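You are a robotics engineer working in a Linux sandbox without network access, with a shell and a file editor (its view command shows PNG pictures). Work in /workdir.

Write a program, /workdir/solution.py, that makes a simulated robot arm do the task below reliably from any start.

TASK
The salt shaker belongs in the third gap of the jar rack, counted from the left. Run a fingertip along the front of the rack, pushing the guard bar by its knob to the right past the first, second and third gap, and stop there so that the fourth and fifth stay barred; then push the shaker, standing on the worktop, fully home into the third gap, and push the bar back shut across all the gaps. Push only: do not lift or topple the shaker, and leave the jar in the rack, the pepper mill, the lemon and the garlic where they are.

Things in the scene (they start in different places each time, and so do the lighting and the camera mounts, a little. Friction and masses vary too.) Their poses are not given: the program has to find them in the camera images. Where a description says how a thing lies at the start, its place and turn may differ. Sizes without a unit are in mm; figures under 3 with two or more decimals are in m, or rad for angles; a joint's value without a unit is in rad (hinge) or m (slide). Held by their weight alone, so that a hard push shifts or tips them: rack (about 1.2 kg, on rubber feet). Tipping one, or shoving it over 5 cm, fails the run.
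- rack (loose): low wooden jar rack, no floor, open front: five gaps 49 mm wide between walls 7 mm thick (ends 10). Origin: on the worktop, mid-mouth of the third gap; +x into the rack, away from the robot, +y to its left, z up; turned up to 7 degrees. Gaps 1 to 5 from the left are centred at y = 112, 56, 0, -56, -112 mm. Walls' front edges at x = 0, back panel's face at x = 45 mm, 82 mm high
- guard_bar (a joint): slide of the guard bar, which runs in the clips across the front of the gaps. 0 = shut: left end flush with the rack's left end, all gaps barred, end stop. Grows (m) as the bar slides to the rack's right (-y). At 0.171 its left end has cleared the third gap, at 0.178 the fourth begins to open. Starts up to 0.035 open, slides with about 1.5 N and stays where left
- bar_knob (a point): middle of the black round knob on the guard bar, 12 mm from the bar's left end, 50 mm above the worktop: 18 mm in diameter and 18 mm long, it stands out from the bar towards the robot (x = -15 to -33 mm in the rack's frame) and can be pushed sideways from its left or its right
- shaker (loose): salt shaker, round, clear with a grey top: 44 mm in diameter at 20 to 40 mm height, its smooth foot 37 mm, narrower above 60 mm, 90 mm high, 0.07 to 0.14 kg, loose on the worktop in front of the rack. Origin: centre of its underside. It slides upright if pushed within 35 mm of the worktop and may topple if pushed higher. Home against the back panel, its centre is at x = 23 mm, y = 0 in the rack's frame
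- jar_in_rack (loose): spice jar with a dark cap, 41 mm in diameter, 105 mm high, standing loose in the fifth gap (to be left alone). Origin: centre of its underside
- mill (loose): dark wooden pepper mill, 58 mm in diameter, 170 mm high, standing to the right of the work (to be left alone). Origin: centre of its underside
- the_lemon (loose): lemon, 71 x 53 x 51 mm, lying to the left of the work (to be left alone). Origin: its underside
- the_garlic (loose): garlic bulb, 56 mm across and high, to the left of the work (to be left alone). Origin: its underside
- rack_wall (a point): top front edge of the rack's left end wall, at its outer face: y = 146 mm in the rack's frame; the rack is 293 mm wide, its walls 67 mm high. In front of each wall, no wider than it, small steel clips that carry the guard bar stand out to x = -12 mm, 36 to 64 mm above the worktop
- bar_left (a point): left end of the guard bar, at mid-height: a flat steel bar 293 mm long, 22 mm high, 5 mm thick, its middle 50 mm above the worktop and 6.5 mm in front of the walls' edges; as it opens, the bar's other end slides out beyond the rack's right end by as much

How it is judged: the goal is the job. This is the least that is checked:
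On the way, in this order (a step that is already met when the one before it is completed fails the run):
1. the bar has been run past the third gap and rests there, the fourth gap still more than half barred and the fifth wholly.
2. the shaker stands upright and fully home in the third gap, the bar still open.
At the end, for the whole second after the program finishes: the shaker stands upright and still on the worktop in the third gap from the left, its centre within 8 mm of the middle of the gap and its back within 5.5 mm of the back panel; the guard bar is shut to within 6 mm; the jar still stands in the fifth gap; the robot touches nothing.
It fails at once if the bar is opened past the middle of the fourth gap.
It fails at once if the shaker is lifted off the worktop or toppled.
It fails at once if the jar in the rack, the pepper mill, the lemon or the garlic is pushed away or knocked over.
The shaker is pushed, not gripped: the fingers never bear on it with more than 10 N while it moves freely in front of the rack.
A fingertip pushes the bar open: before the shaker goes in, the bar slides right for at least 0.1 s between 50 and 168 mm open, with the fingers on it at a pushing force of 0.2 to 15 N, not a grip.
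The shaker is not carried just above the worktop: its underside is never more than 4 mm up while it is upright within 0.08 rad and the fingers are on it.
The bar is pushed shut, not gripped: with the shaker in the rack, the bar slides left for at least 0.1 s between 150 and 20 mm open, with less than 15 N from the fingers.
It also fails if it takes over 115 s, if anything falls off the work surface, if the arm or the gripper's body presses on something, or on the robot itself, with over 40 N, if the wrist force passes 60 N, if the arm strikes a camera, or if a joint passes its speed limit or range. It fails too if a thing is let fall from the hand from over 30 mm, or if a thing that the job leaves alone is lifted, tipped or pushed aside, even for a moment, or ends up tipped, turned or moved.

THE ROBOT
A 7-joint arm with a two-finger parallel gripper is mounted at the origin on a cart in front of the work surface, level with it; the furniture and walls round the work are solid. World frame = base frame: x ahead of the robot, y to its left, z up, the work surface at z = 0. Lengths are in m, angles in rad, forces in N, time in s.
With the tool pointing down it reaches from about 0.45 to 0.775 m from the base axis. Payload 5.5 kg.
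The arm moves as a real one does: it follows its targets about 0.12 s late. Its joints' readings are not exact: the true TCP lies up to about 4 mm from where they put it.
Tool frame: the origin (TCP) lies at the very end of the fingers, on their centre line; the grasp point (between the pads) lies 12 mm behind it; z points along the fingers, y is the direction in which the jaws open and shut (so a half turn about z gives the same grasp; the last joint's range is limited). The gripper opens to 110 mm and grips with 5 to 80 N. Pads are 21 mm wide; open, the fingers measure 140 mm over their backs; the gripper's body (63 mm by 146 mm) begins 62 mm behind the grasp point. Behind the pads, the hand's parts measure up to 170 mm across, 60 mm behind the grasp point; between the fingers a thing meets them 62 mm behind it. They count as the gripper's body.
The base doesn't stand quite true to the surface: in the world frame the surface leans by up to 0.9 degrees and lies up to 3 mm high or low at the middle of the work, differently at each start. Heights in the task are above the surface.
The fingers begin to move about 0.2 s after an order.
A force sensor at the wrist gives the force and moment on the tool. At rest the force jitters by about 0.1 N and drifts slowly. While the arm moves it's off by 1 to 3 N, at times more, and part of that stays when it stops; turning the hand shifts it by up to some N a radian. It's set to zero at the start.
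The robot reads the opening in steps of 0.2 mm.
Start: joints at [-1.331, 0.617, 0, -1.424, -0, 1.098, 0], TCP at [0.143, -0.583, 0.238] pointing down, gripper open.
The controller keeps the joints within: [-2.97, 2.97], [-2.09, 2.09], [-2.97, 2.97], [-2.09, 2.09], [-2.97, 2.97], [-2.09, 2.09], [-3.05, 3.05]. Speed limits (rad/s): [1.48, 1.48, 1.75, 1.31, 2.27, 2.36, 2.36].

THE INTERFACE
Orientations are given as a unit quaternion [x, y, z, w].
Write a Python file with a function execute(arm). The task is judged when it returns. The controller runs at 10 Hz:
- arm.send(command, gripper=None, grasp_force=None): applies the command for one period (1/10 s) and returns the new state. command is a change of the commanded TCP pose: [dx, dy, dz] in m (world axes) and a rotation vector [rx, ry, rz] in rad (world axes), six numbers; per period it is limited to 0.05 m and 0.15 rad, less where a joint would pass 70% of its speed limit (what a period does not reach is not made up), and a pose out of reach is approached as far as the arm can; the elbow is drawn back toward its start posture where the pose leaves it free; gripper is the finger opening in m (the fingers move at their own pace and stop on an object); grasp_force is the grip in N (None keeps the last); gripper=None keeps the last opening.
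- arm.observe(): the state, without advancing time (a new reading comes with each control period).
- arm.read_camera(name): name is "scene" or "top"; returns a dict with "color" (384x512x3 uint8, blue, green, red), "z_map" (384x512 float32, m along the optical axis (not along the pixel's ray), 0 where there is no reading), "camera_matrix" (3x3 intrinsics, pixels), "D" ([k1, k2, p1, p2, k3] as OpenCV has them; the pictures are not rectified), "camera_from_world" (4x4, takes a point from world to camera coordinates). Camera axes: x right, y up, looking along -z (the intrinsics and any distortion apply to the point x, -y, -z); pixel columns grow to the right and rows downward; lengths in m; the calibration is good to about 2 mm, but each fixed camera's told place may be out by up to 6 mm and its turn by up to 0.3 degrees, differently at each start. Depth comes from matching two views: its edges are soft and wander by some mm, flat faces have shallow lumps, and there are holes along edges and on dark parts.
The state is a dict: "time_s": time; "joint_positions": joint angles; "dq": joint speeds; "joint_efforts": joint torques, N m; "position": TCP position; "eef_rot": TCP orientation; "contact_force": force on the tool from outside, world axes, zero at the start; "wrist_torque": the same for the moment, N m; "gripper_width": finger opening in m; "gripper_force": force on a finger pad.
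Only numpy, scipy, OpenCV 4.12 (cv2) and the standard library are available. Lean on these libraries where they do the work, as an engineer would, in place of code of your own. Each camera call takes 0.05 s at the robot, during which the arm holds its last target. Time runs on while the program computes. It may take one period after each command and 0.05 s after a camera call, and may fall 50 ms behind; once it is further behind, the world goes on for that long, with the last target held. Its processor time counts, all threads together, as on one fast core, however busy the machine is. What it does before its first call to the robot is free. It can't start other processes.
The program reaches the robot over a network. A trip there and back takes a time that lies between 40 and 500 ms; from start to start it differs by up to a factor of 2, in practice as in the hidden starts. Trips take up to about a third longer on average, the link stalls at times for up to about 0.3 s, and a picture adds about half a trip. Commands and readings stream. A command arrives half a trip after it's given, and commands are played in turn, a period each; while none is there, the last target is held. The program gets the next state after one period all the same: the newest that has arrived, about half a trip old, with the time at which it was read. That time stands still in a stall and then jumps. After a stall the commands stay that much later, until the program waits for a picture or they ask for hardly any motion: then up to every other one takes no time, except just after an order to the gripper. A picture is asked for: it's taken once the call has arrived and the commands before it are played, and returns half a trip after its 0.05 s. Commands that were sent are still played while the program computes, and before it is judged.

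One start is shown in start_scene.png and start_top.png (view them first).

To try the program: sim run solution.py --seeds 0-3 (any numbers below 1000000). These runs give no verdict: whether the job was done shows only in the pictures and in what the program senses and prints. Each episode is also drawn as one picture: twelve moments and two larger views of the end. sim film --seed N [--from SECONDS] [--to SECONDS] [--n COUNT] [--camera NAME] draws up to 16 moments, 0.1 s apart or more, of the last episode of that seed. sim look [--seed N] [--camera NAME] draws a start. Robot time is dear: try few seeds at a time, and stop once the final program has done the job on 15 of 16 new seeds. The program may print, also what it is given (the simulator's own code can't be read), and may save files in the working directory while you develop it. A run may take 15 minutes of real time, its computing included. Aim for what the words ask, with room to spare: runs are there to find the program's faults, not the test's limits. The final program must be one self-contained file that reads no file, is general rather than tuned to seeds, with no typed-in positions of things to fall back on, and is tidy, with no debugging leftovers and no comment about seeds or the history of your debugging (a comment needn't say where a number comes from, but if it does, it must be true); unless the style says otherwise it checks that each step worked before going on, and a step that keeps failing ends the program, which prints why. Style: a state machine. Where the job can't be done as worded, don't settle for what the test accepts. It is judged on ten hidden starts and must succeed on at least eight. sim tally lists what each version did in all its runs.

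View /workdir/start_scene.png

View /workdir/start_top.png

```bash
cd /workdir; ls -la; sim --help; sim run --help; sim look --help; sim film --help; nproc; python3 -c "import matplotlib; print('mpl')"
```

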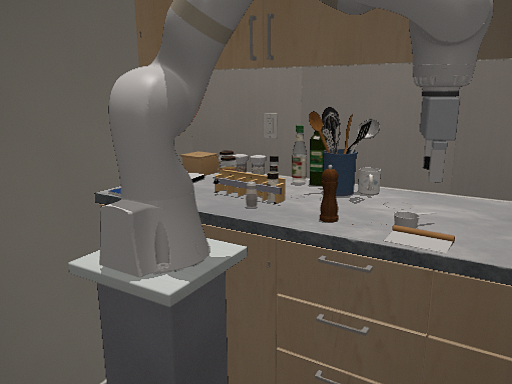

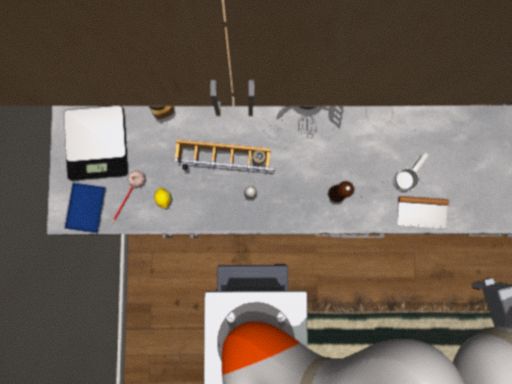

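```text
total 584
drwxr-xr-x  3 agent agent   4096 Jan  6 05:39 .
drwxr-xr-x 23 root  root    4096 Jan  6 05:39 ..
drwxr-xr-x  2 agent agent   4096 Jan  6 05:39 pics
-rw-r--r--  1 agent agent 267116 Jan  1  1970 start_scene.png
-rw-r--r--  1 agent agent 312412 Jan  1  1970 start_top.png
usage: sim [-h] {run,look,film,tally} ...

positional arguments:
  {run,look,film,tally}

options:
  -h, --help            show this help message and exit
usage: sim run [-h] [--seeds SEEDS] [--film] program

positional arguments:
  program

options:
  -h, --help     show this help message and exit
  --seeds SEEDS
  --film
usage: sim look [-h] [--seed SEED] [--camera CAMERA]

options:
  -h, --help       show this help message and exit
  --seed SEED
  --camera CAMERA
usage: sim film [-h] [--seed SEED] [--from START] [--to STOP] [--n N]
                [--camera CAMERA]

options:
  -h, --help       show this help message and exit
  --seed SEED
  --from START
  --to STOP
  --n N
  --camera CAMERA
4
Traceback (most recent call last):
  File "<string>", line 1, in <module>
    import matplotlib; print('mpl')
    ^^^^^^^^^^^^^^^^^
ModuleNotFoundError: No module named 'matplotlib'
```

```bash
cd /workdir; mkdir -p data; cat > grab.py <<'E'
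import numpy as np, pickle, os
def execute(arm):
    s=arm.observe(); print(s)
    out={'top':[], 'scene':[]}
    for i in range(5):
        for n in out:
            out[n].append(arm.read_camera(n)); print(n, arm.observe()['time_s'])
    k=len([f for f in os.listdir('data') if f.startswith('g')])
    tag=int(abs(out['top'][0]['camera_from_world'][0][3])*1e6)
    print('tag',tag)
    pickle.dump(out,open(f'data/g{tag}.pkl','wb'))
    for n in out:
        c=out[n][0]; print(n,c['camera_matrix'],c['D'],np.linalg.inv(c['camera_from_world']))
E
sim run grab.py --seeds 0-3; ls data pics
```

```text
seed 0: ran (4.82 s)
  peaks (forces smoothed over 0.04 s; joint_speed as a share of its limit): {'wrist_N': 0.03, 'joint_speed': 0.0}
  printed:
    {'time_s': 0.0, 'joint_positions': array([-1.33100821e+00,  6.17295625e-01,  1.57258837e-05, -1.42439641e+00,
           -9.05239480e-08,  1.09827731e+00,  1.54713722e-05]), 'dq': array([-0.00159738, -0.00077413, -0.00162029, -0.0003884 ,  0.00101369,
            0.00231261,  0.00030159]), 'joint_efforts': array([-1.35976430e-01, -5.97378164e+01, -4.89155501e-01,  2.48266734e+01,
           -6.44598736e-01, -3.59017828e-02,  5.08821782e-02]), 'position': array([ 0.14251483, -0.58286448,  0.23751416]), 'eef_rot': array([ 6.17456569e-01,  7.86604556e-01, -4.97602491e-04,  6.41243369e-04]), 'contact_force': array([0., 0., 0.]), 'wrist_torque': array([-0.00333429, -0.00215674, -0.0050153 ]), 'gripper_force': 0.0, 'gripper_width': 0.110514}
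    top 0.2583
    scene 0.6333
    top 0.9833
    scene 1.3167
    top 1.6583
    scene 2.0417
    top 2.375
    scene 2.75
    top 3.0667
    scene 3.4167
    tag 51669
    top [[436.72686867   0.         249.60369729]
     [  0.         436.72686867 186.30573689]
     [  0.           0.           1.        ]] [0.0378864 0.        0.        0.        0.       ] [[ 0.0026542   0.9933954  -0.11471068  0.34557567]
     [-0.9999758   0.00189901 -0.00669219  0.04371988]
     [-0.00643015  0.11472567  0.9933764   1.37904443]
     [ 0.          0.          0.          1.        ]]
    scene [[422.54743156   0.         249.15761513]
     [  0.         422.54743156 186.45096698]
     [  0.           0.           1.        ]] [0.02672785 0.         0.         0.         0.        ] [[ 0.51720253  0.20306264 -0.83142475 -0.70347354]
     [-0.85496962  0.07820787 -0.51274797 -0.70676647]
     [-0.039096    0.97603745  0.21406169  0.37422384]
     [ 0.          0.          0.          1.        ]]
seed 1: ran (4.75 s)
  peaks (forces smoothed over 0.04 s; joint_speed as a share of its limit): {'wrist_N': 0.03, 'joint_speed': 0.0}
  printed:
    {'time_s': 0.0, 'joint_positions': array([-1.33099831e+00,  6.17304666e-01,  1.71544311e-06, -1.42440643e+00,
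            2.78252756e-06,  1.09830350e+00, -4.11541861e-06]), 'dq': array([-1.56050652e-03,  3.85170475e-08,  1.94799664e-03,  1.79102699e-03,
            1.08458996e-03,  1.73462865e-03,  7.95917604e-04]), 'joint_efforts': array([ 7.10234031e-01, -5.98880326e+01, -5.58335962e-02,  2.47934427e+01,
           -5.51271621e-01,  5.87294797e-03,  4.99067953e-02]), 'position': array([ 0.14251055, -0.58285194,  0.23750515]), 'eef_rot': array([ 6.17449986e-01,  7.86609746e-01, -4.85821257e-04,  6.21726148e-04]), 'contact_force': array([0., 0., 0.]), 'wrist_torque': array([ 0.00494915, -0.01132342,  0.00335015]), 'gripper_force': 0.0, 'gripper_width': 0.110514}
    top 0.25
    scene 0.6
    top 0.9583
    scene 1.2917
    top 1.6417
    scene 1.975
    top 2.3083
    scene 2.6583
    top 3.0083
    scene 3.3417
    tag 44424
    top [[436.72686867   0.         249.60369729]
     [  0.         436.72686867 186.30573689]
     [  0.           0.           1.        ]] [0.0378864 0.        0.        0.        0.       ] [[-0.01917433  0.99676105 -0.07810092  0.36204045]
     [-0.99979842 -0.0186501   0.00743612  0.04566976]
     [ 0.00595544  0.07822776  0.99691773  1.37325415]
     [ 0.          0.          0.          1.        ]]
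    scene [[422.54743156   0.         249.15761513]
     [  0.         422.54743156 186.45096698]
     [  0.           0.           1.        ]] [0.02672785 0.         0.         0.         0.        ] [[ 0.52307173  0.20153494 -0.82811813 -0.68258543]
     [-0.85222827  0.11211167 -0.51101658 -0.68491555]
     [-0.01014599  0.97304401  0.23039622  0.39510925]
     [ 0.          0.          0.          1.        ]]
seed 2: ran (5.08 s)
  peaks (forces smoothed over 0.04 s; joint_speed as a share of its limit): {'wrist_N': 0.04, 'joint_speed': 0.0}
  printed:
    {'time_s': 0.0, 'joint_positions': array([-1.33098483e+00,  6.17304968e-01,  8.29080864e-06, -1.42439735e+00,
           -8.10426955e-06,  1.09831142e+00,  2.40450009e-06]), 'dq': array([ 0.00085809,  0.00072122,  0.00093922, -0.00185803,  0.00094355,
           -0.00049377,  0.00012624]), 'joint_efforts': array([-3.35377453e-01, -5.96862773e+01, -6.41697578e-01,  2.48470444e+01,
           -6.39813031e-01, -3.65314422e-02, -8.77751344e-03]), 'position': array([ 0.14251978, -0.58285168,  0.2375082 ]), 'eef_rot': array([ 6.17443194e-01,  7.86615077e-01, -4.88396340e-04,  6.20251806e-04]), 'contact_force': array([0., 0., 0.]), 'wrist_torque': array([ 0.00124643,  0.00650268, -0.0035416 ]), 'gripper_force': 0.0, 'gripper_width': 0.110514}
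    top 0.2583
    scene 0.6167
    top 1.0
    scene 1.4
    top 1.7833
    scene 2.15
    top 2.5333
    scene 2.9083
    top 3.3
    scene 3.6583
    tag 55207
    top [[436.72686867   0.         249.60369729]
     [  0.         436.72686867 186.30573689]
     [  0.           0.           1.        ]] [0.0378864 0.        0.        0.        0.       ] [[-0.02926503  0.9930286  -0.11418304  0.3275705 ]
     [-0.99943438 -0.03096282 -0.01312357  0.02244667]
     [-0.01656751  0.11373439  0.99337304  1.39953107]
     [ 0.          0.          0.          1.        ]]
    scene [[422.54743156   0.         249.15761513]
     [  0.         422.54743156 186.45096698]
     [  0.           0.           1.        ]] [0.02672785 0.         0.         0.         0.        ] [[ 0.52293405  0.18697908 -0.83161217 -0.70923986]
     [-0.8523594   0.10916899 -0.51143484 -0.70787268]
     [-0.00484135  0.97627914  0.21646156  0.37453848]
     [ 0.          0.          0.          1.        ]]
seed 3: ran (6.53 s)
  peaks (forces smoothed over 0.04 s; joint_speed as a share of its limit): {'wrist_N': 0.03, 'joint_speed': 0.0}
  printed:
    {'time_s': 0.0, 'joint_positions': array([-1.33099472e+00,  6.17303290e-01, -1.62073130e-06, -1.42439848e+00,
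            1.61341709e-05,  1.09829830e+00,  5.56969785e-06]), 'dq': array([ 3.16951643e-04,  7.42196458e-04, -3.25710427e-04, -1.20562625e-03,
            9.31341062e-05, -1.20853038e-03,  3.16674670e-05]), 'joint_efforts': array([-9.09637814e-01, -5.99582852e+01, -9.27981277e-01,  2.46544042e+01,
           -6.70058638e-01,  2.53870416e-02,  6.15662999e-02]), 'position': array([ 0.14251536, -0.58285626,  0.23750881]), 'eef_rot': array([ 6.17455836e-01,  7.86605146e-01, -4.86383929e-04,  6.30517180e-04]), 'contact_force': array([0., 0., 0.]), 'wrist_torque': array([-0.00329387, -0.00457908, -0.0070022 ]), 'gripper_force': 0.0, 'gripper_width': 0.110514}
    top 0.3583
    scene 0.8917
    top 1.4
    scene 1.9
    top 2.425
    scene 2.975
    top 3.4583
    scene 3.975
    top 4.5417
    scene 5.05
    tag 46154
    top [[436.72686867   0.         249.60369729]
     [  0.         436.72686867 186.30573689]
     [  0.           0.           1.        ]] [0.0378864 0.        0.        0.        0.       ] [[-0.01237582  0.99353733 -0.11282911  0.3257697 ]
     [-0.99988893 -0.01323357 -0.00685634  0.03057485]
     [-0.00830517  0.11273173  0.99359075  1.39092174]
     [ 0.          0.          0.          1.        ]]
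    scene [[422.54743156   0.         249.15761513]
     [  0.         422.54743156 186.45096698]
     [  0.           0.           1.        ]] [0.02672785 0.         0.         0.         0.        ] [[ 0.5389893   0.15621724 -0.82769965 -0.7043076 ]
     [-0.84175866  0.1355286  -0.52256517 -0.69387396]
     [ 0.03054329  0.97838038  0.20454568  0.36707232]
     [ 0.          0.          0.          1.        ]]
4 run
data:
g44424.pkl
g46154.pkl
g51669.pkl
g55207.pkl

pics:
```

```bash
cd /workdir; ls -la . pics; cat > v.py <<'E'
import pickle,glob,numpy as np,cv2
def cloud(c,z=None):
    z=c['z_map'] if z is None else z
    h,w=z.shape
    uv=np.stack(np.meshgrid(np.arange(w),np.arange(h)),-1).reshape(-1,1,2).astype(np.float64)
    n=cv2.undistortPoints(uv,c['camera_matrix'],np.array(c['D'])).reshape(h,w,2)
    p=np.dstack([n[...,0]*z,-n[...,1]*z,-z])
    T=np.linalg.inv(c['camera_from_world'])
    return p@T[:3,:3].T+T[:3,3]
if __name__=='__main__':
  rows=[];rs=[]
  for f in ['51669','44424','55207','46154']:
    d=pickle.load(open(f'data/g{f}.pkl','rb'))
    c=d['top'][0]
    P=cloud(c); Z=cv2.applyColorMap(np.clip((P[...,2]+.01)/.12*255,0,255).astype(np.uint8),cv2.COLORMAP_TURBO); Z[c['z_map']==0]=0
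    cr=lambda a:cv2.resize(a[120:220,150:320],None,fx=5,fy=5,interpolation=cv2.INTER_NEAREST)
    rows.append(np.hstack([cr(c['color']),cr(Z)]))
    zz=np.array([k['z_map'] for k in d['top']]); print(np.median(zz.std(0)[190:220,280:320]), P[205:225,270:320,2].std())
    c=d['scene'][0]
    P=cloud(c); Z=cv2.applyColorMap(np.clip((P[...,0]-.45)/.3*255,0,255).astype(np.uint8),cv2.COLORMAP_TURBO); Z[c['z_map']==0]=0
    cr=lambda a:cv2.resize(a[155:225,190:310],None,fx=7,fy=7,interpolation=cv2.INTER_NEAREST)
    rs.append(np.hstack([cr(c['color']),cr(Z)]))
  cv2.imwrite('a.png',np.vstack(rows));cv2.imwrite('b.png',np.vstack(rs))
E
python3 v.py
```

View /workdir/a.png

View /workdir/b.png

```text
.:
total 592
drwxr-xr-x  4 agent agent   4096 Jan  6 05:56 .
drwxr-xr-x 23 root  root    4096 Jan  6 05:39 ..
drwxr-xr-x  2 agent agent   4096 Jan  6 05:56 data
-rw-r--r--  1 agent agent    547 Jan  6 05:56 grab.py
drwxr-xr-x  2 agent agent   4096 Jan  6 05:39 pics
-rw-r--r--  1 agent agent 267116 Jan  1  1970 start_scene.png
-rw-r--r--  1 agent agent 312412 Jan  1  1970 start_top.png

pics:
total 8
drwxr-xr-x 2 agent agent 4096 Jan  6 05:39 .
drwxr-xr-x 4 agent agent 4096 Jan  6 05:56 ..
0.0026961134 0.08715179864821027
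0.0025780923 0.09690146628885865
0.002680453 0.08847820987077985
0.002656042 0.062376421633644735
```

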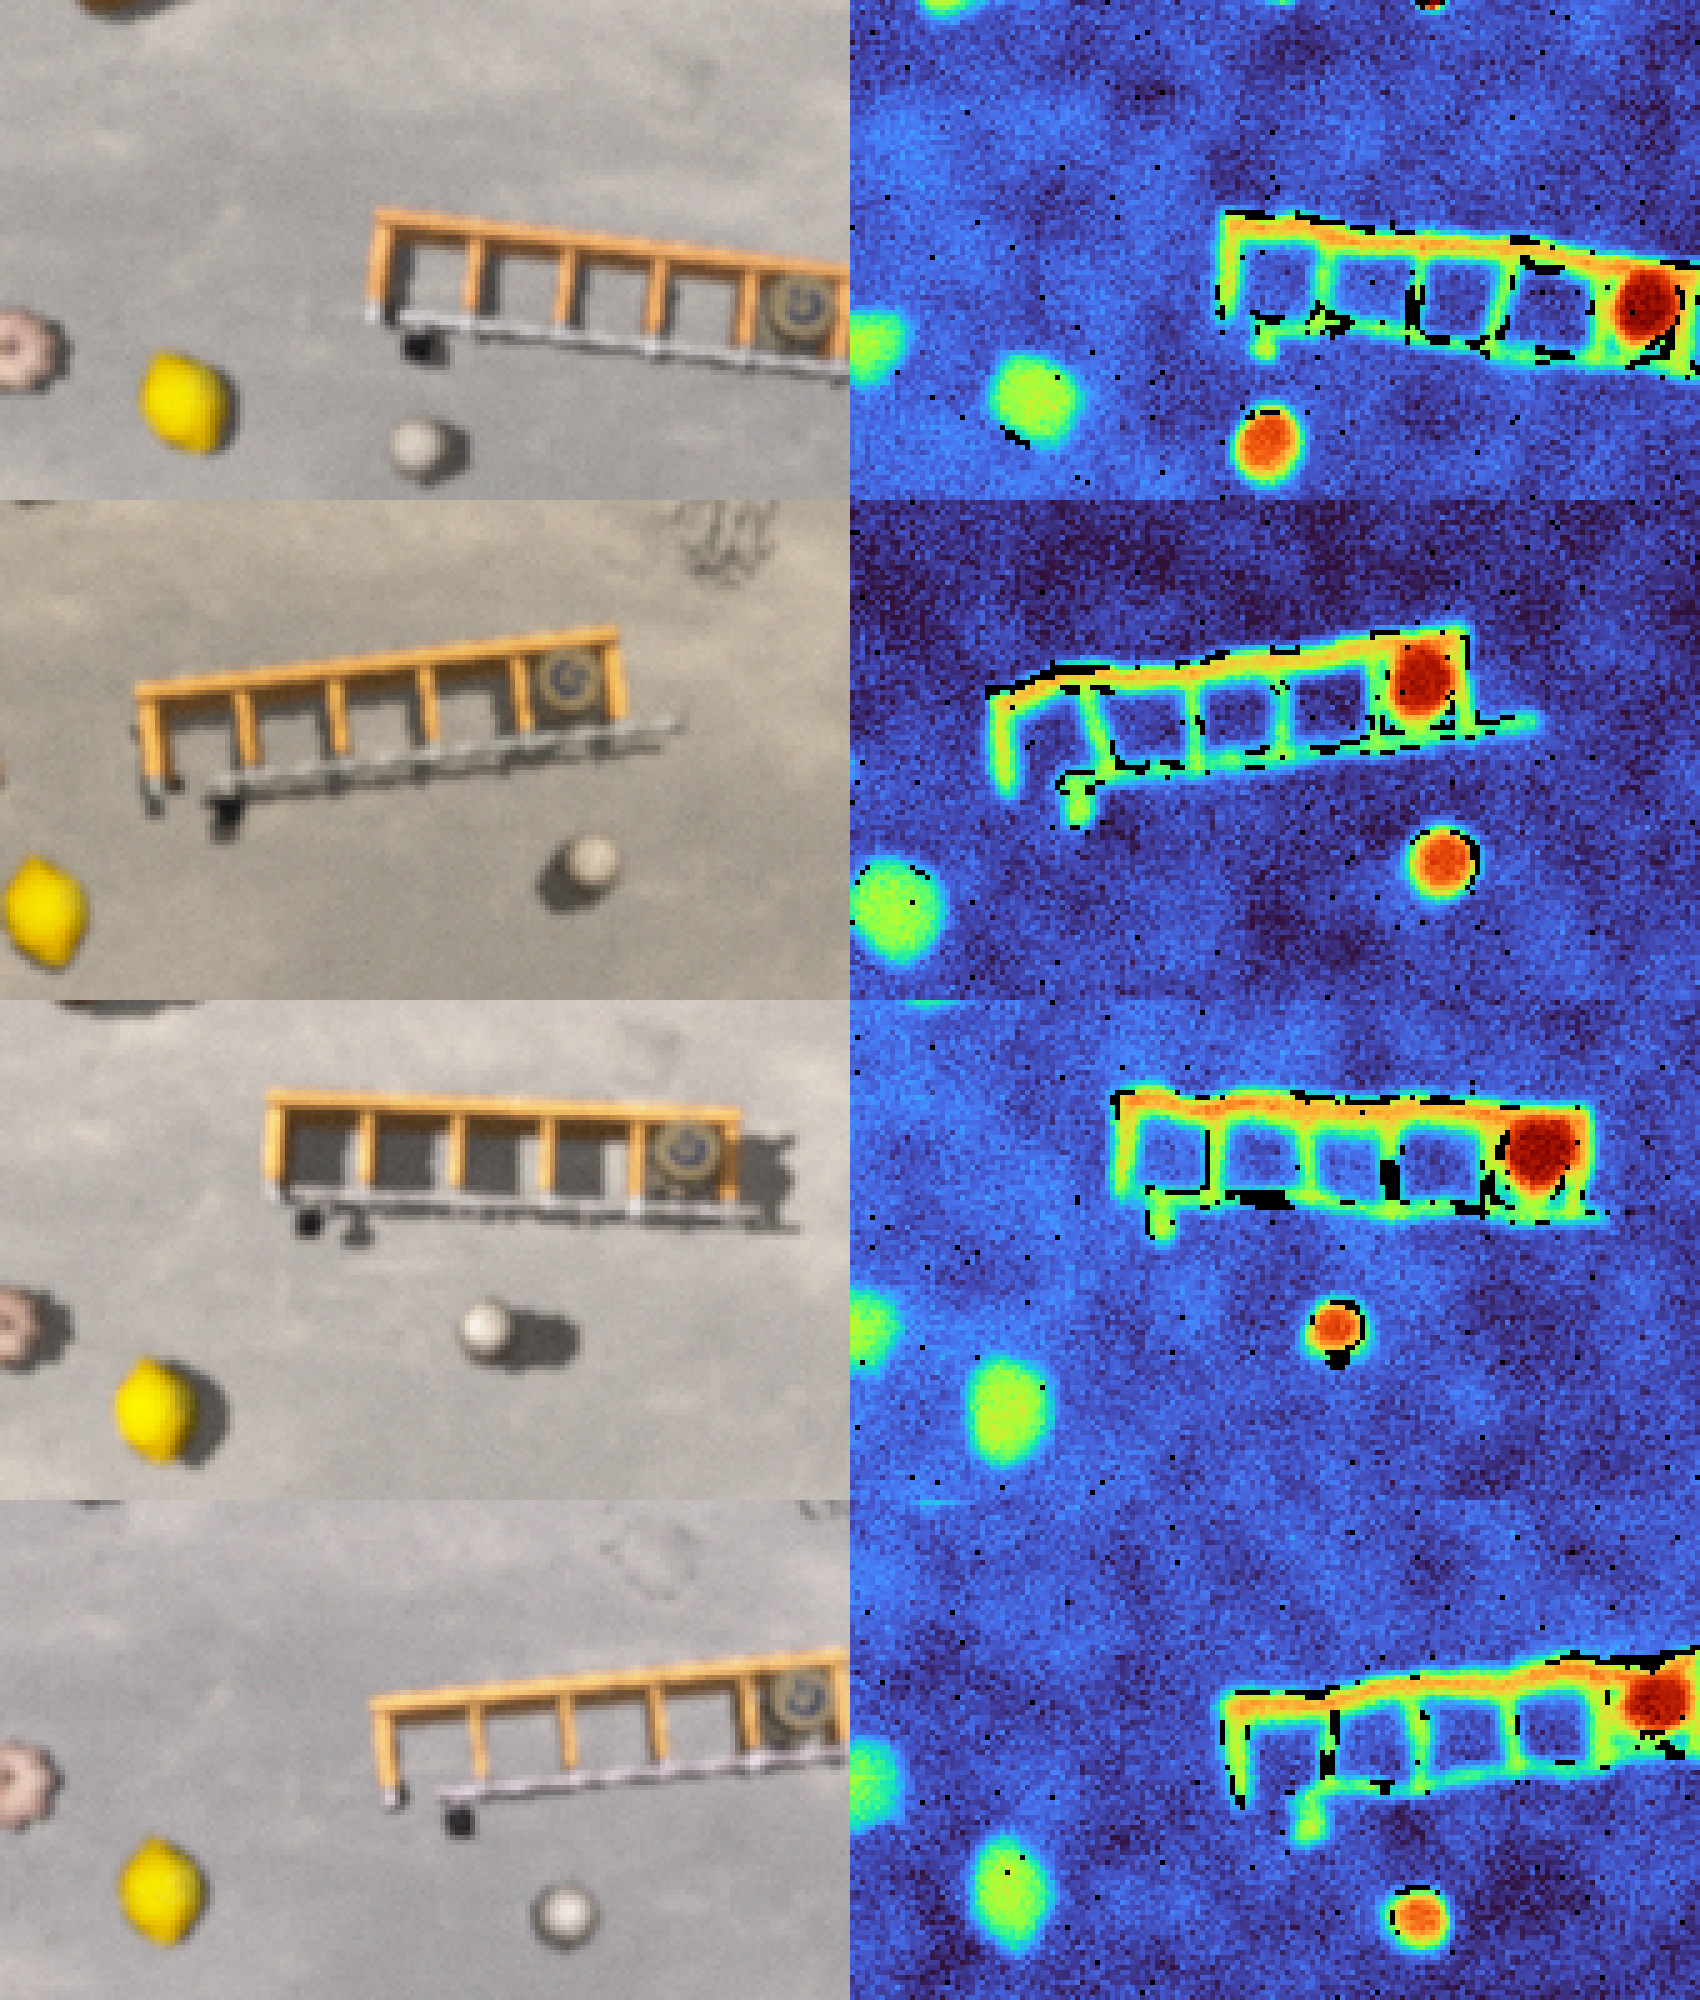

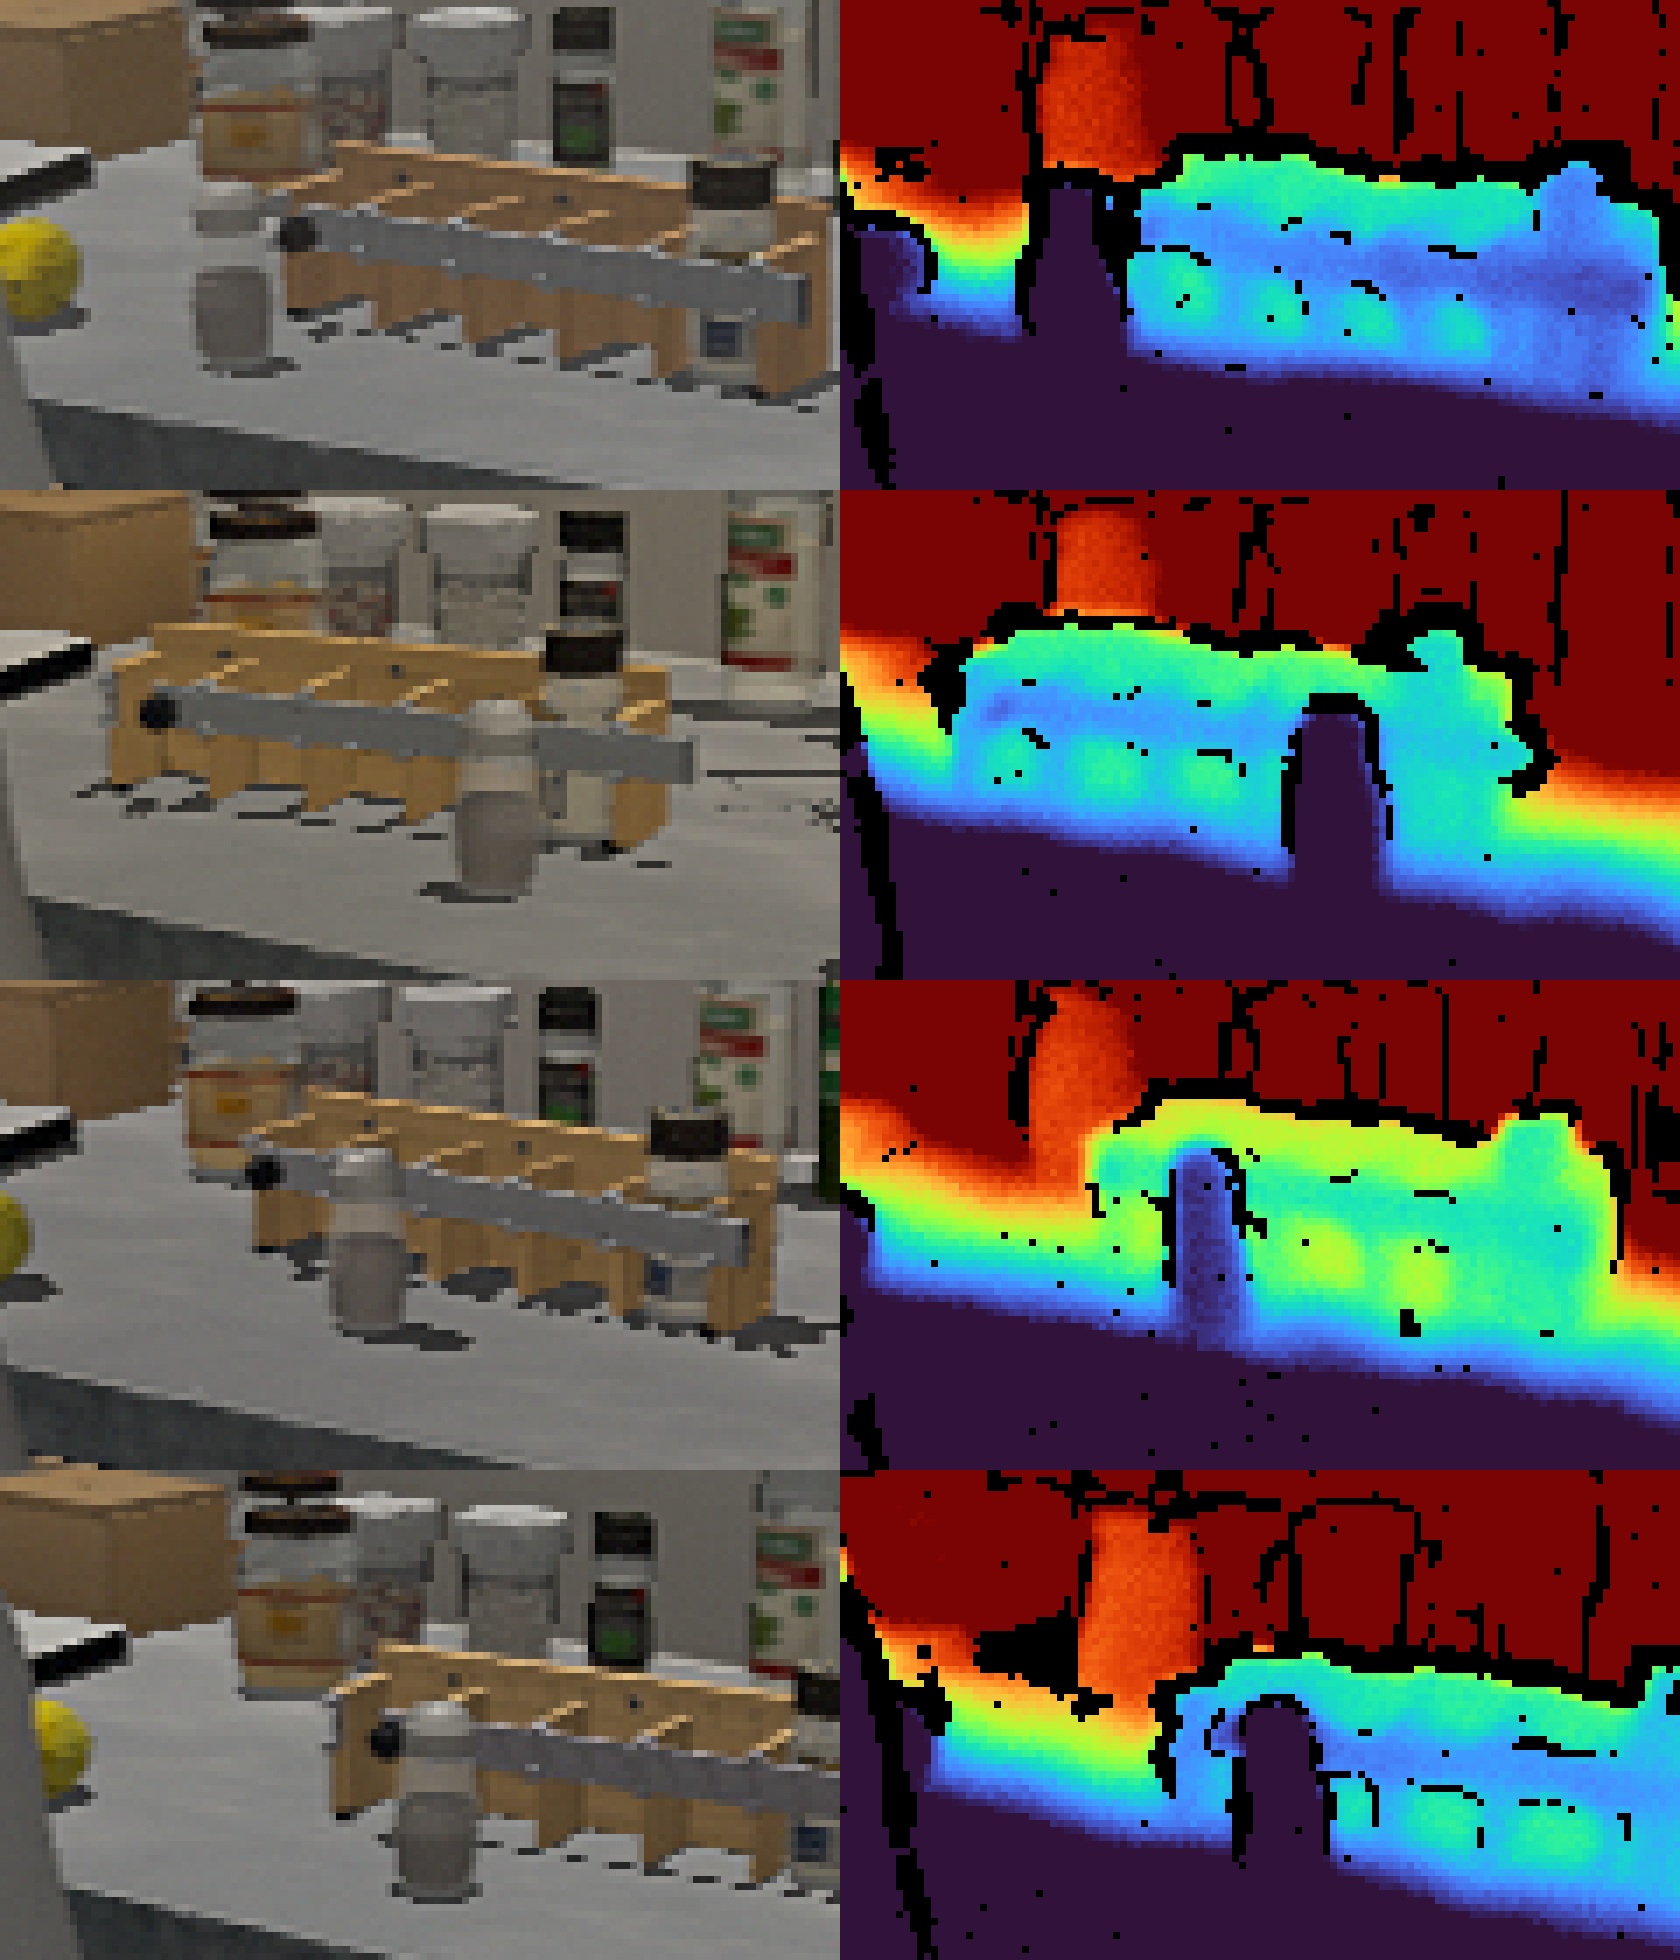

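```bash
cd /workdir; cat > grab.py <<'E'
import numpy as np, pickle, os
def execute(arm):
    out={'top':[arm.read_camera('top') for i in range(2)], 'scene':[arm.read_camera('scene')]}
    tag=int(abs(out['top'][0]['camera_from_world'][0][3])*1e6)
    print('tag',tag, arm.observe()['time_s'])
    pickle.dump(out,open(f'data/g{tag}.pkl','wb'))
E
sim run grab.py --seeds 4-15 | grep -v peaks | grep -v printed | paste - -; sim look --seed 0 --camera foo; sim look --seed 0
cat > v2.py <<'E'
from v import *
from scipy import ndimage as ni
ims=[]
for f in sorted(glob.glob('data/g*.pkl')):
    d=pickle.load(open(f,'rb')); c=d['top'][0]; P=cloud(c)
    m=(c['z_map']>0)&(P[...,2]>.03)&(P[...,2]<.2)&(P[...,0]>.3)&(abs(P[...,1])<.5)
    t=(c['z_map']>0)&(abs(P[...,2])<.015)&(P[...,0]>.2)&(abs(P[...,1])<.3)
    l,n=ni.label(m); print(f,'table x',np.percentile(P[t][:,0],[.2,99.8]).round(3))
    for i in range(1,n+1):
        p=P[l==i]
        if len(p)>60 and p[:,0].mean()<.64: print('   ',len(p),p.mean(0)[:2].round(3),np.percentile(p[:,2],90).round(3))
    im=c['color'][90:260,90:400].copy(); cv2.putText(im,f[6:-4],(0,160),0,.5,(0,0,255)); ims.append(im)
cv2.imwrite('a.png',cv2.resize(np.vstack([np.hstack(ims[i:i+4]) for i in range(0,16,4)]),None,fx=1.5,fy=1.5))
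c=d['scene'][0];P=cloud(c);print(P[55:75:2,300].round(3))
E
python3 v2.py
```

View /workdir/a.png

```text
seed 4: ran (2.58 s)	    tag 47182 1.15
seed 5: ran (2.87 s)	    tag 46957 1.4083
seed 6: ran (2.73 s)	    tag 19319 1.3083
seed 7: ran (2.38 s)	    tag 23549 0.9667
seed 8: ran (3.07 s)	    tag 43274 1.5917
seed 9: ran (3.06 s)	    tag 52007 1.5917
seed 10: ran (2.6 s)	    tag 33481 1.175
seed 11: ran (2.42 s)	    tag 37650 1.0167
seed 12: ran (2.5 s)	    tag 22763 1.0833
seed 13: ran (2.68 s)	    tag 57879 1.25
seed 14: ran (2.35 s)	    tag 56952 0.9417
seed 15: ran (3.13 s)	    tag 51412 1.6417
12 run	
picture: /workdir/pics/look_2.png
data/g19319.pkl table x [0.339 0.745]
    592 [0.634 0.455] 0.036
    1448 [ 0.522 -0.033] 0.093
    186 [0.51  0.349] 0.054
    232 [0.405 0.266] 0.06
    153 [ 0.411 -0.105] 0.098
    380 [ 0.39  -0.212] 0.166
data/g22763.pkl table x [0.34  0.745]
    1248 [0.569 0.076] 0.096
    175 [0.516 0.375] 0.047
    140 [ 0.466 -0.03 ] 0.091
    429 [ 0.452 -0.304] 0.162
    215 [0.442 0.295] 0.053
data/g23549.pkl table x [0.34  0.741]
    1228 [ 0.555 -0.008] 0.089
    193 [0.493 0.353] 0.049
    256 [0.461 0.271] 0.058
    151 [0.446 0.004] 0.089
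    395 [ 0.426 -0.307] 0.154
data/g33481.pkl table x [0.339 0.744]
    1249 [ 0.539 -0.006] 0.093
    181 [0.526 0.36 ] 0.054
    249 [0.421 0.274] 0.06
    114 [0.419 0.054] 0.093
    336 [ 0.393 -0.254] 0.164
data/g37650.pkl table x [0.331 0.743]
    1264 [ 0.53  -0.087] 0.094
    141 [0.519 0.357] 0.045
    128 [ 0.433 -0.025] 0.085
    175 [0.402 0.309] 0.046
    408 [ 0.382 -0.308] 0.159
data/g43274.pkl table x [0.337 0.751]
    1305 [ 0.551 -0.026] 0.091
    159 [0.523 0.354] 0.048
    132 [ 0.43 -0.02] 0.091
    449 [ 0.406 -0.33 ] 0.167
    245 [0.402 0.261] 0.055
data/g44424.pkl table x [0.337 0.736]
    1148 [0.546 0.086] 0.088
    143 [0.513 0.368] 0.045
    339 [ 0.439 -0.236] 0.155
    154 [ 0.445 -0.017] 0.09
    266 [0.425 0.313] 0.05
data/g46154.pkl table x [0.339 0.739]
    1046 [ 0.553 -0.054] 0.087
    167 [0.514 0.348] 0.046
    85 [0.497 0.057] 0.049
    217 [0.446 0.251] 0.052
    346 [ 0.432 -0.287] 0.158
    120 [ 0.423 -0.001] 0.083
data/g46957.pkl table x [0.336 0.744]
    423 [0.605 0.478] 0.038
    1097 [ 0.527 -0.06 ] 0.092
    189 [0.51  0.361] 0.055
    129 [0.496 0.071] 0.055
    208 [0.42  0.302] 0.059
    322 [ 0.401 -0.219] 0.159
    138 [0.41  0.092] 0.09
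data/g47182.pkl table x [0.333 0.735]
    1188 [0.563 0.065] 0.088
    112 [0.503 0.352] 0.042
    188 [0.454 0.273] 0.049
    370 [ 0.429 -0.274] 0.157
    166 [0.441 0.026] 0.088
data/g51412.pkl table x [0.338 0.752]
    1259 [0.546 0.077] 0.08
    160 [0.515 0.369] 0.049
    126 [0.424 0.032] 0.087
    336 [ 0.396 -0.281] 0.152
    224 [0.399 0.303] 0.056
data/g51669.pkl table x [0.342 0.748]
    991 [ 0.529 -0.037] 0.097
    61 [0.5   0.093] 0.05
    148 [0.493 0.35 ] 0.049
    222 [0.46  0.246] 0.053
    169 [0.429 0.102] 0.088
    400 [ 0.415 -0.292] 0.155
data/g52007.pkl table x [0.346 0.761]
    1194 [0.575 0.029] 0.079
    104 [0.518 0.377] 0.044
    121 [0.468 0.077] 0.088
    347 [ 0.416 -0.278] 0.162
    185 [0.383 0.316] 0.048
data/g55207.pkl table x [0.343 0.752]
    101 [0.638 0.446] 0.037
    1269 [0.598 0.024] 0.094
    77 [0.593 0.441] 0.035
    185 [0.496 0.351] 0.05
    89 [0.483 0.051] 0.09
    255 [0.442 0.256] 0.055
    311 [ 0.399 -0.274] 0.157
data/g56952.pkl table x [0.337 0.752]
    1171 [0.542 0.006] 0.093
    153 [0.485 0.364] 0.046
    261 [0.461 0.266] 0.053
    339 [ 0.423 -0.241] 0.161
    145 [ 0.42  -0.091] 0.093
data/g57879.pkl table x [0.343 0.746]
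    1199 [ 0.558 -0.064] 0.09
    183 [0.523 0.376] 0.048
    246 [0.465 0.297] 0.055
    382 [ 0.43  -0.226] 0.156
    127 [0.438 0.023] 0.089
[[ 0.612 -0.083  0.492]
 [ 0.615 -0.082  0.486]
 [ 0.619 -0.08   0.48 ]
 [ 0.622 -0.079  0.474]
 [ 0.648 -0.067  0.469]
 [-0.696 -0.687  0.387]
 [ 0.944  0.068  0.472]
 [ 0.953  0.072  0.464]
 [ 0.953  0.072  0.456]
 [ 0.949  0.07   0.448]]
refused: cameras: scene, top
```

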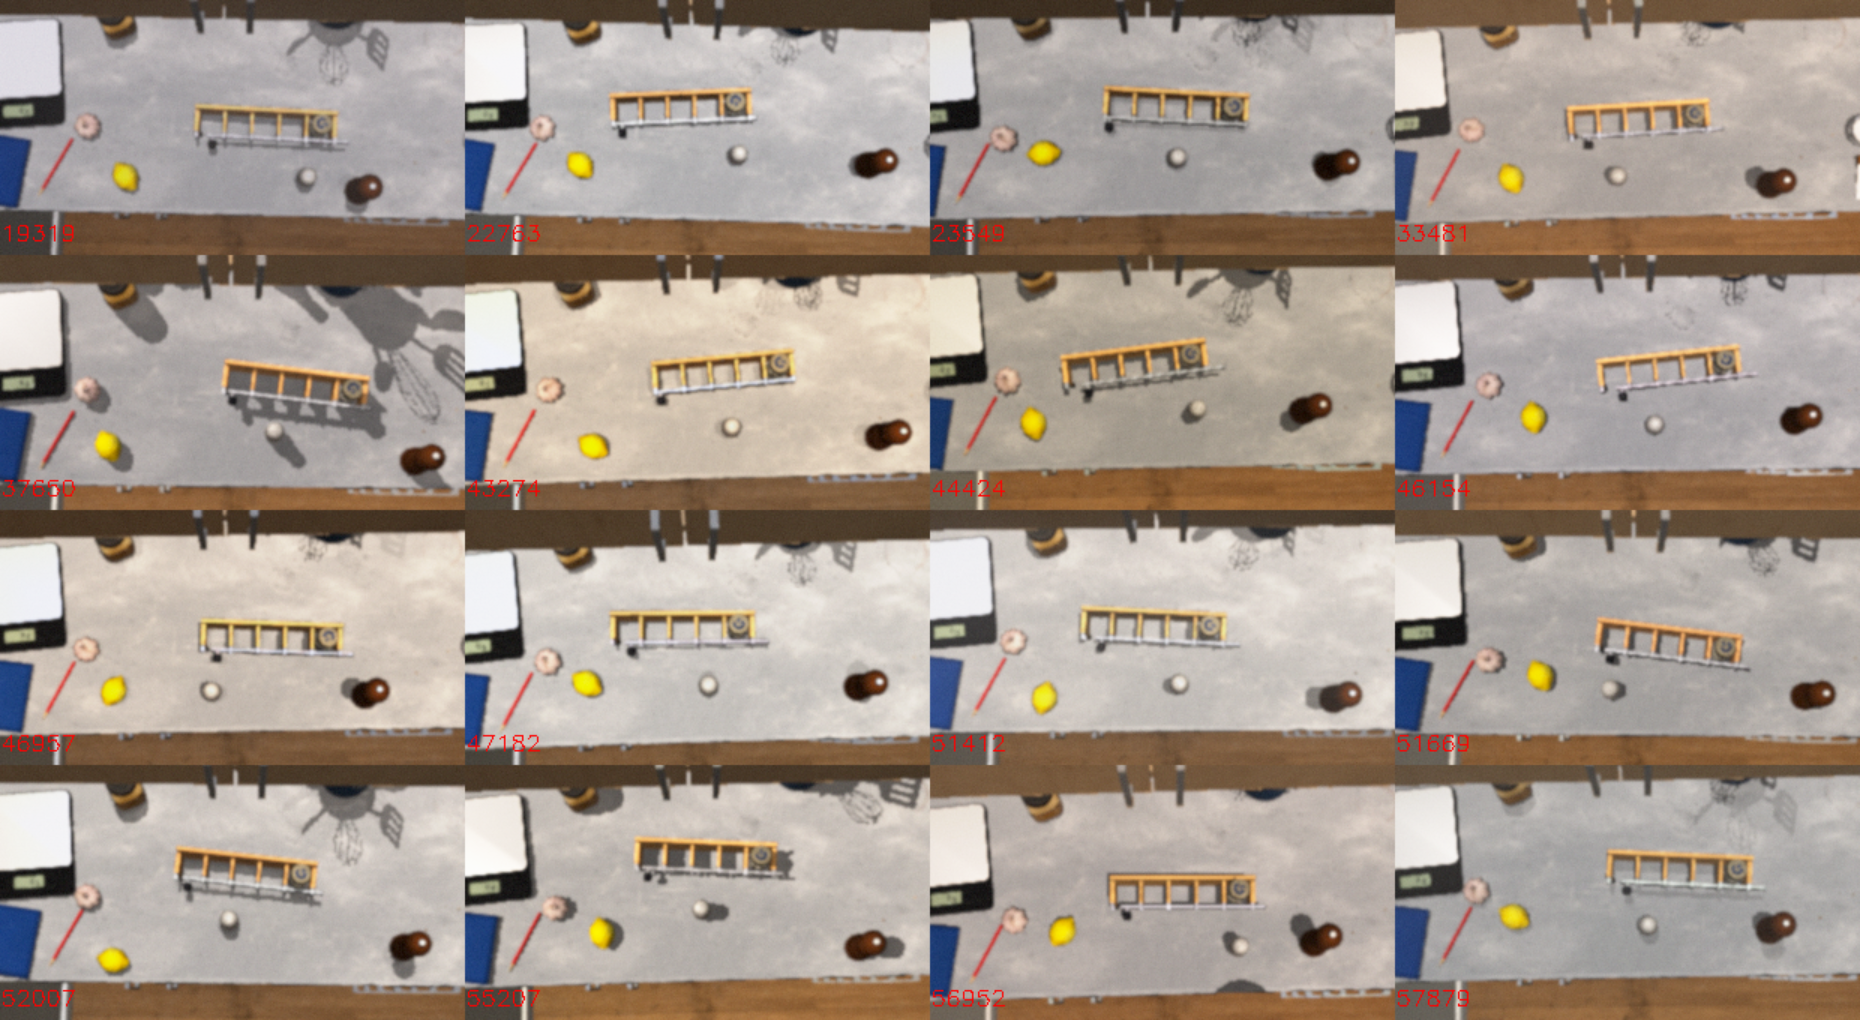

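```bash
cd /workdir; cat > probe.py <<'E'
import numpy as np, pickle
from scipy.spatial.transform import Rotation as R
DOWN=R.from_quat([0,1,0,0])
def execute(arm):
    s=arm.observe(); st={'p':s['position'].copy(),'r':R.from_quat(s['eef_rot'])}; shots={}; log=[]
    def go(p,r,T,g=None,name=None):
        n=int(T*10); dp=np.array(p)-st['p']; dr=(r*st['r'].inv()).as_rotvec()
        for w in np.diff((1-np.cos(np.linspace(0,np.pi,n+1)))/2): log.append(arm.send(np.r_[dp*w,dr*w],gripper=g))
        st['p']=np.array(p); st['r']=r
        e=[]
        for i in range(10): s=arm.send(np.zeros(6)); log.append(s); e.append(np.linalg.norm(s['position']-p)*1e3)
        print(name,round(s['time_s'],1),np.round(e,1),((s['position']-p)*1e3).round(1),(R.from_quat(s['eef_rot'])*r.inv()).as_rotvec().round(3),s['joint_positions'].round(2),s['contact_force'].round(1),s['gripper_width'])
        if name: shots[name]=(s,arm.read_camera('top'),arm.read_camera('scene'))
    Z=lambda a:R.from_euler('z',a,degrees=True)*DOWN
    go([-.3,-.6,.33],Z(-76),4,.034,'side')
    go([-.3,-.6,.33],Z(-166),2.5,.034,'face')
    go([.14,-.45,.26],Z(-76),4)
    go([.36,-.28,.24],Z(-35),2)
    go([.45,0,.22],Z(0),2.5)
    go([.44,0.0,.14],R.from_euler('x',-55,degrees=True)*Z(90),3,.06,'t55')
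    go([.44,0.05,.15],R.from_euler('z',20,degrees=True)*R.from_euler('x',-80,degrees=True)*Z(90),2,.06,'t80')
    go([.44,0.05,.15],R.from_euler('z',20,degrees=True)*R.from_euler('x',-80,degrees=True)*Z(90),.5,.0,'t80c')
    go([.33,.28,.13],Z(0),3,0,'park')
    go([.39,.17,.13],Z(0),1.5,0)
    go([.39,.17,.03],Z(0),1.5,0)
    go([.378,.165,.03],Z(0),1,0)
    go([.36,.157,.03],Z(0),1,0)
    go([.39,.17,.03],Z(0),1,0)
    pickle.dump((shots,log),open('data/probe.pkl','wb'))
E
sim run probe.py --seeds 2; cat > v3.py <<'E'
from v import *
shots,log=pickle.load(open('data/probe.pkl','rb'))
def proj(c,p):
    q=np.atleast_2d(p)@c['camera_from_world'][:3,:3].T+c['camera_from_world'][:3,3]
    return cv2.projectPoints(q*[1,-1,-1],np.zeros(3),np.zeros(3),c['camera_matrix'],np.array(c['D']))[0][:,0]
def crop(c,p,h,dv=0):
    u,v=proj(c,p)[0]; a=cv2.getRectSubPix(c['color'],(2*h+1,2*h+1),(round(u),round(v)+dv)); return cv2.resize(a,(600,600),interpolation=cv2.INTER_CUBIC)
a=[cv2.convertScaleAbs(crop(shots[n][2],shots[n][0]['position'],90,-70),alpha=1.6) for n in('side','face')]+[cv2.resize(shots['park'][1]['color'][:,60:444],(600,600))]
b=[crop(shots[n][1],shots[n][0]['position'],60) for n in('t55','t80','t80c')]
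cv2.imwrite('a.png',np.vstack([np.hstack(a),np.hstack(b)]))
E
python3 v3.py
```

View /workdir/a.png

```text
seed 2: ran (50.03 s)
  peaks (forces smoothed over 0.04 s; joint_speed as a share of its limit): {'wrist_N': 3.05, 'joint_speed': 0.39}
  printed:
    side 4.9 [5.  2.1 0.6 0.1 0.  0.  0.  0.  0.  0. ] [-0. -0. -0.] [ 0. -0. -0.] [-2.02  0.72 -0.03 -1.01  0.02  1.41 -0.72] [ 0.1 -0.2  0. ] 0.0339
    face 9.2 [0. 0. 0. 0. 0. 0. 0. 0. 0. 0.] [-0. -0.  0.] [-0.  0. -0.] [-1.96  0.72 -0.15 -1.01  0.1   1.41  0.81] [-0.8 -0.4 -0.1] 0.0339
    None 15.0 [5.9 2.2 0.7 0.1 0.  0.  0.  0.  0.  0. ] [-0.  0. -0.] [-0.  0. -0.] [-1.41  0.33  0.18 -1.81 -0.07  1.01  0.12] [ 0.   0.1 -0. ] 0.0339
    None 18.0 [16.3 11.8  5.1  1.6  0.3  0.1  0.   0.   0.   0. ] [-0. -0.  0.] [-0. -0. -0.] [-0.87  0.33  0.25 -1.88 -0.1   0.95  0.04] [ 0.   0.4 -0.1] 0.0339
    None 21.5 [15.3  9.9  3.5  1.   0.2  0.   0.   0.   0.   0. ] [-0. -0.  0.] [-0. -0. -0.] [-0.23  0.35  0.27 -1.91 -0.12  0.89  0.11] [-0.2  0.9 -0.1] 0.0339
    t55 25.5 [3.1 1.5 0.6 0.2 0.  0.  0.  0.  0.  0. ] [-0.  0. -0.] [ 0.  0. -0.] [ 0.57  0.81 -0.11 -1.83 -0.81  1.21 -0.52] [-1.3  0.7 -0.4] 0.05989
    t80 29.4 [2.4 1.  0.3 0.1 0.  0.  0.  0.  0.  0. ] [-0.  0. -0.] [ 0. -0. -0.] [ 1.03  1.05 -0.36 -1.86 -0.94  1.27 -0.39] [-1.2  0.3 -0.6] 0.05989
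    t80c 31.7 [0. 0. 0. 0. 0. 0. 0. 0. 0. 0.] [-0. -0. -0.] [ 0.  0. -0.] [ 1.07  1.07 -0.41 -1.86 -0.9   1.24 -0.42] [-1.2  0.3 -0.7] 0.000452
    park 36.6 [8.5 4.2 1.8 0.4 0.1 0.  0.  0.  0.  0. ] [-0. -0. -0.] [-0. -0. -0.] [ 0.92  0.49 -0.27 -2.02  0.2   0.66  0.53] [-0.4  0.8 -0.1] 0.000452
    None 40.0 [15.3  8.   3.1  0.7  0.2  0.   0.   0.   0.   0. ] [-0. -0. -0.] [ 0. -0. -0.] [ 0.57  0.47 -0.19 -2.04  0.14  0.64  0.29] [-0.1  0.6 -0.1] 0.000452
    None 42.5 [10.6  4.2  1.3  0.3  0.1  0.   0.   0.   0.   0. ] [ 0. -0.  0.] [ 0. -0. -0.] [ 0.49  0.7  -0.09 -2.04  0.15  0.4   0.28] [-0.4  0.8  0.2] 0.000452
    None 44.5 [2.7 1.2 0.4 0.3 0.  0.  0.  0.  0.  0. ] [-0.  0.  0.] [ 0. -0. -0.] [ 0.47  0.69 -0.07 -2.08  0.12  0.38  0.3 ] [-0.1  1.   0.1] 0.000452
    None 46.5 [16.4 15.7 15.5 15.4 15.4 15.4 15.4 15.4 15.4 15.4] [14.1  6.2 -0.8] [-0.002  0.005  0.   ] [ 0.47  0.68 -0.07 -2.09  0.12  0.38  0.31] [-0.2  0.9 -0.2] 0.000452
    None 48.5 [ 7.2 10.2 11.9 12.4 12.5 12.6 12.6 12.6 12.6 12.6] [11.5  4.9 -1.5] [-0.004  0.009 -0.   ] [ 0.46  0.72 -0.06 -2.    0.09  0.43  0.34] [-0.2  1.  -0.1] 0.000452
seed 2 drawn, picture: /workdir/pics/film_17_2.png
1 run
```

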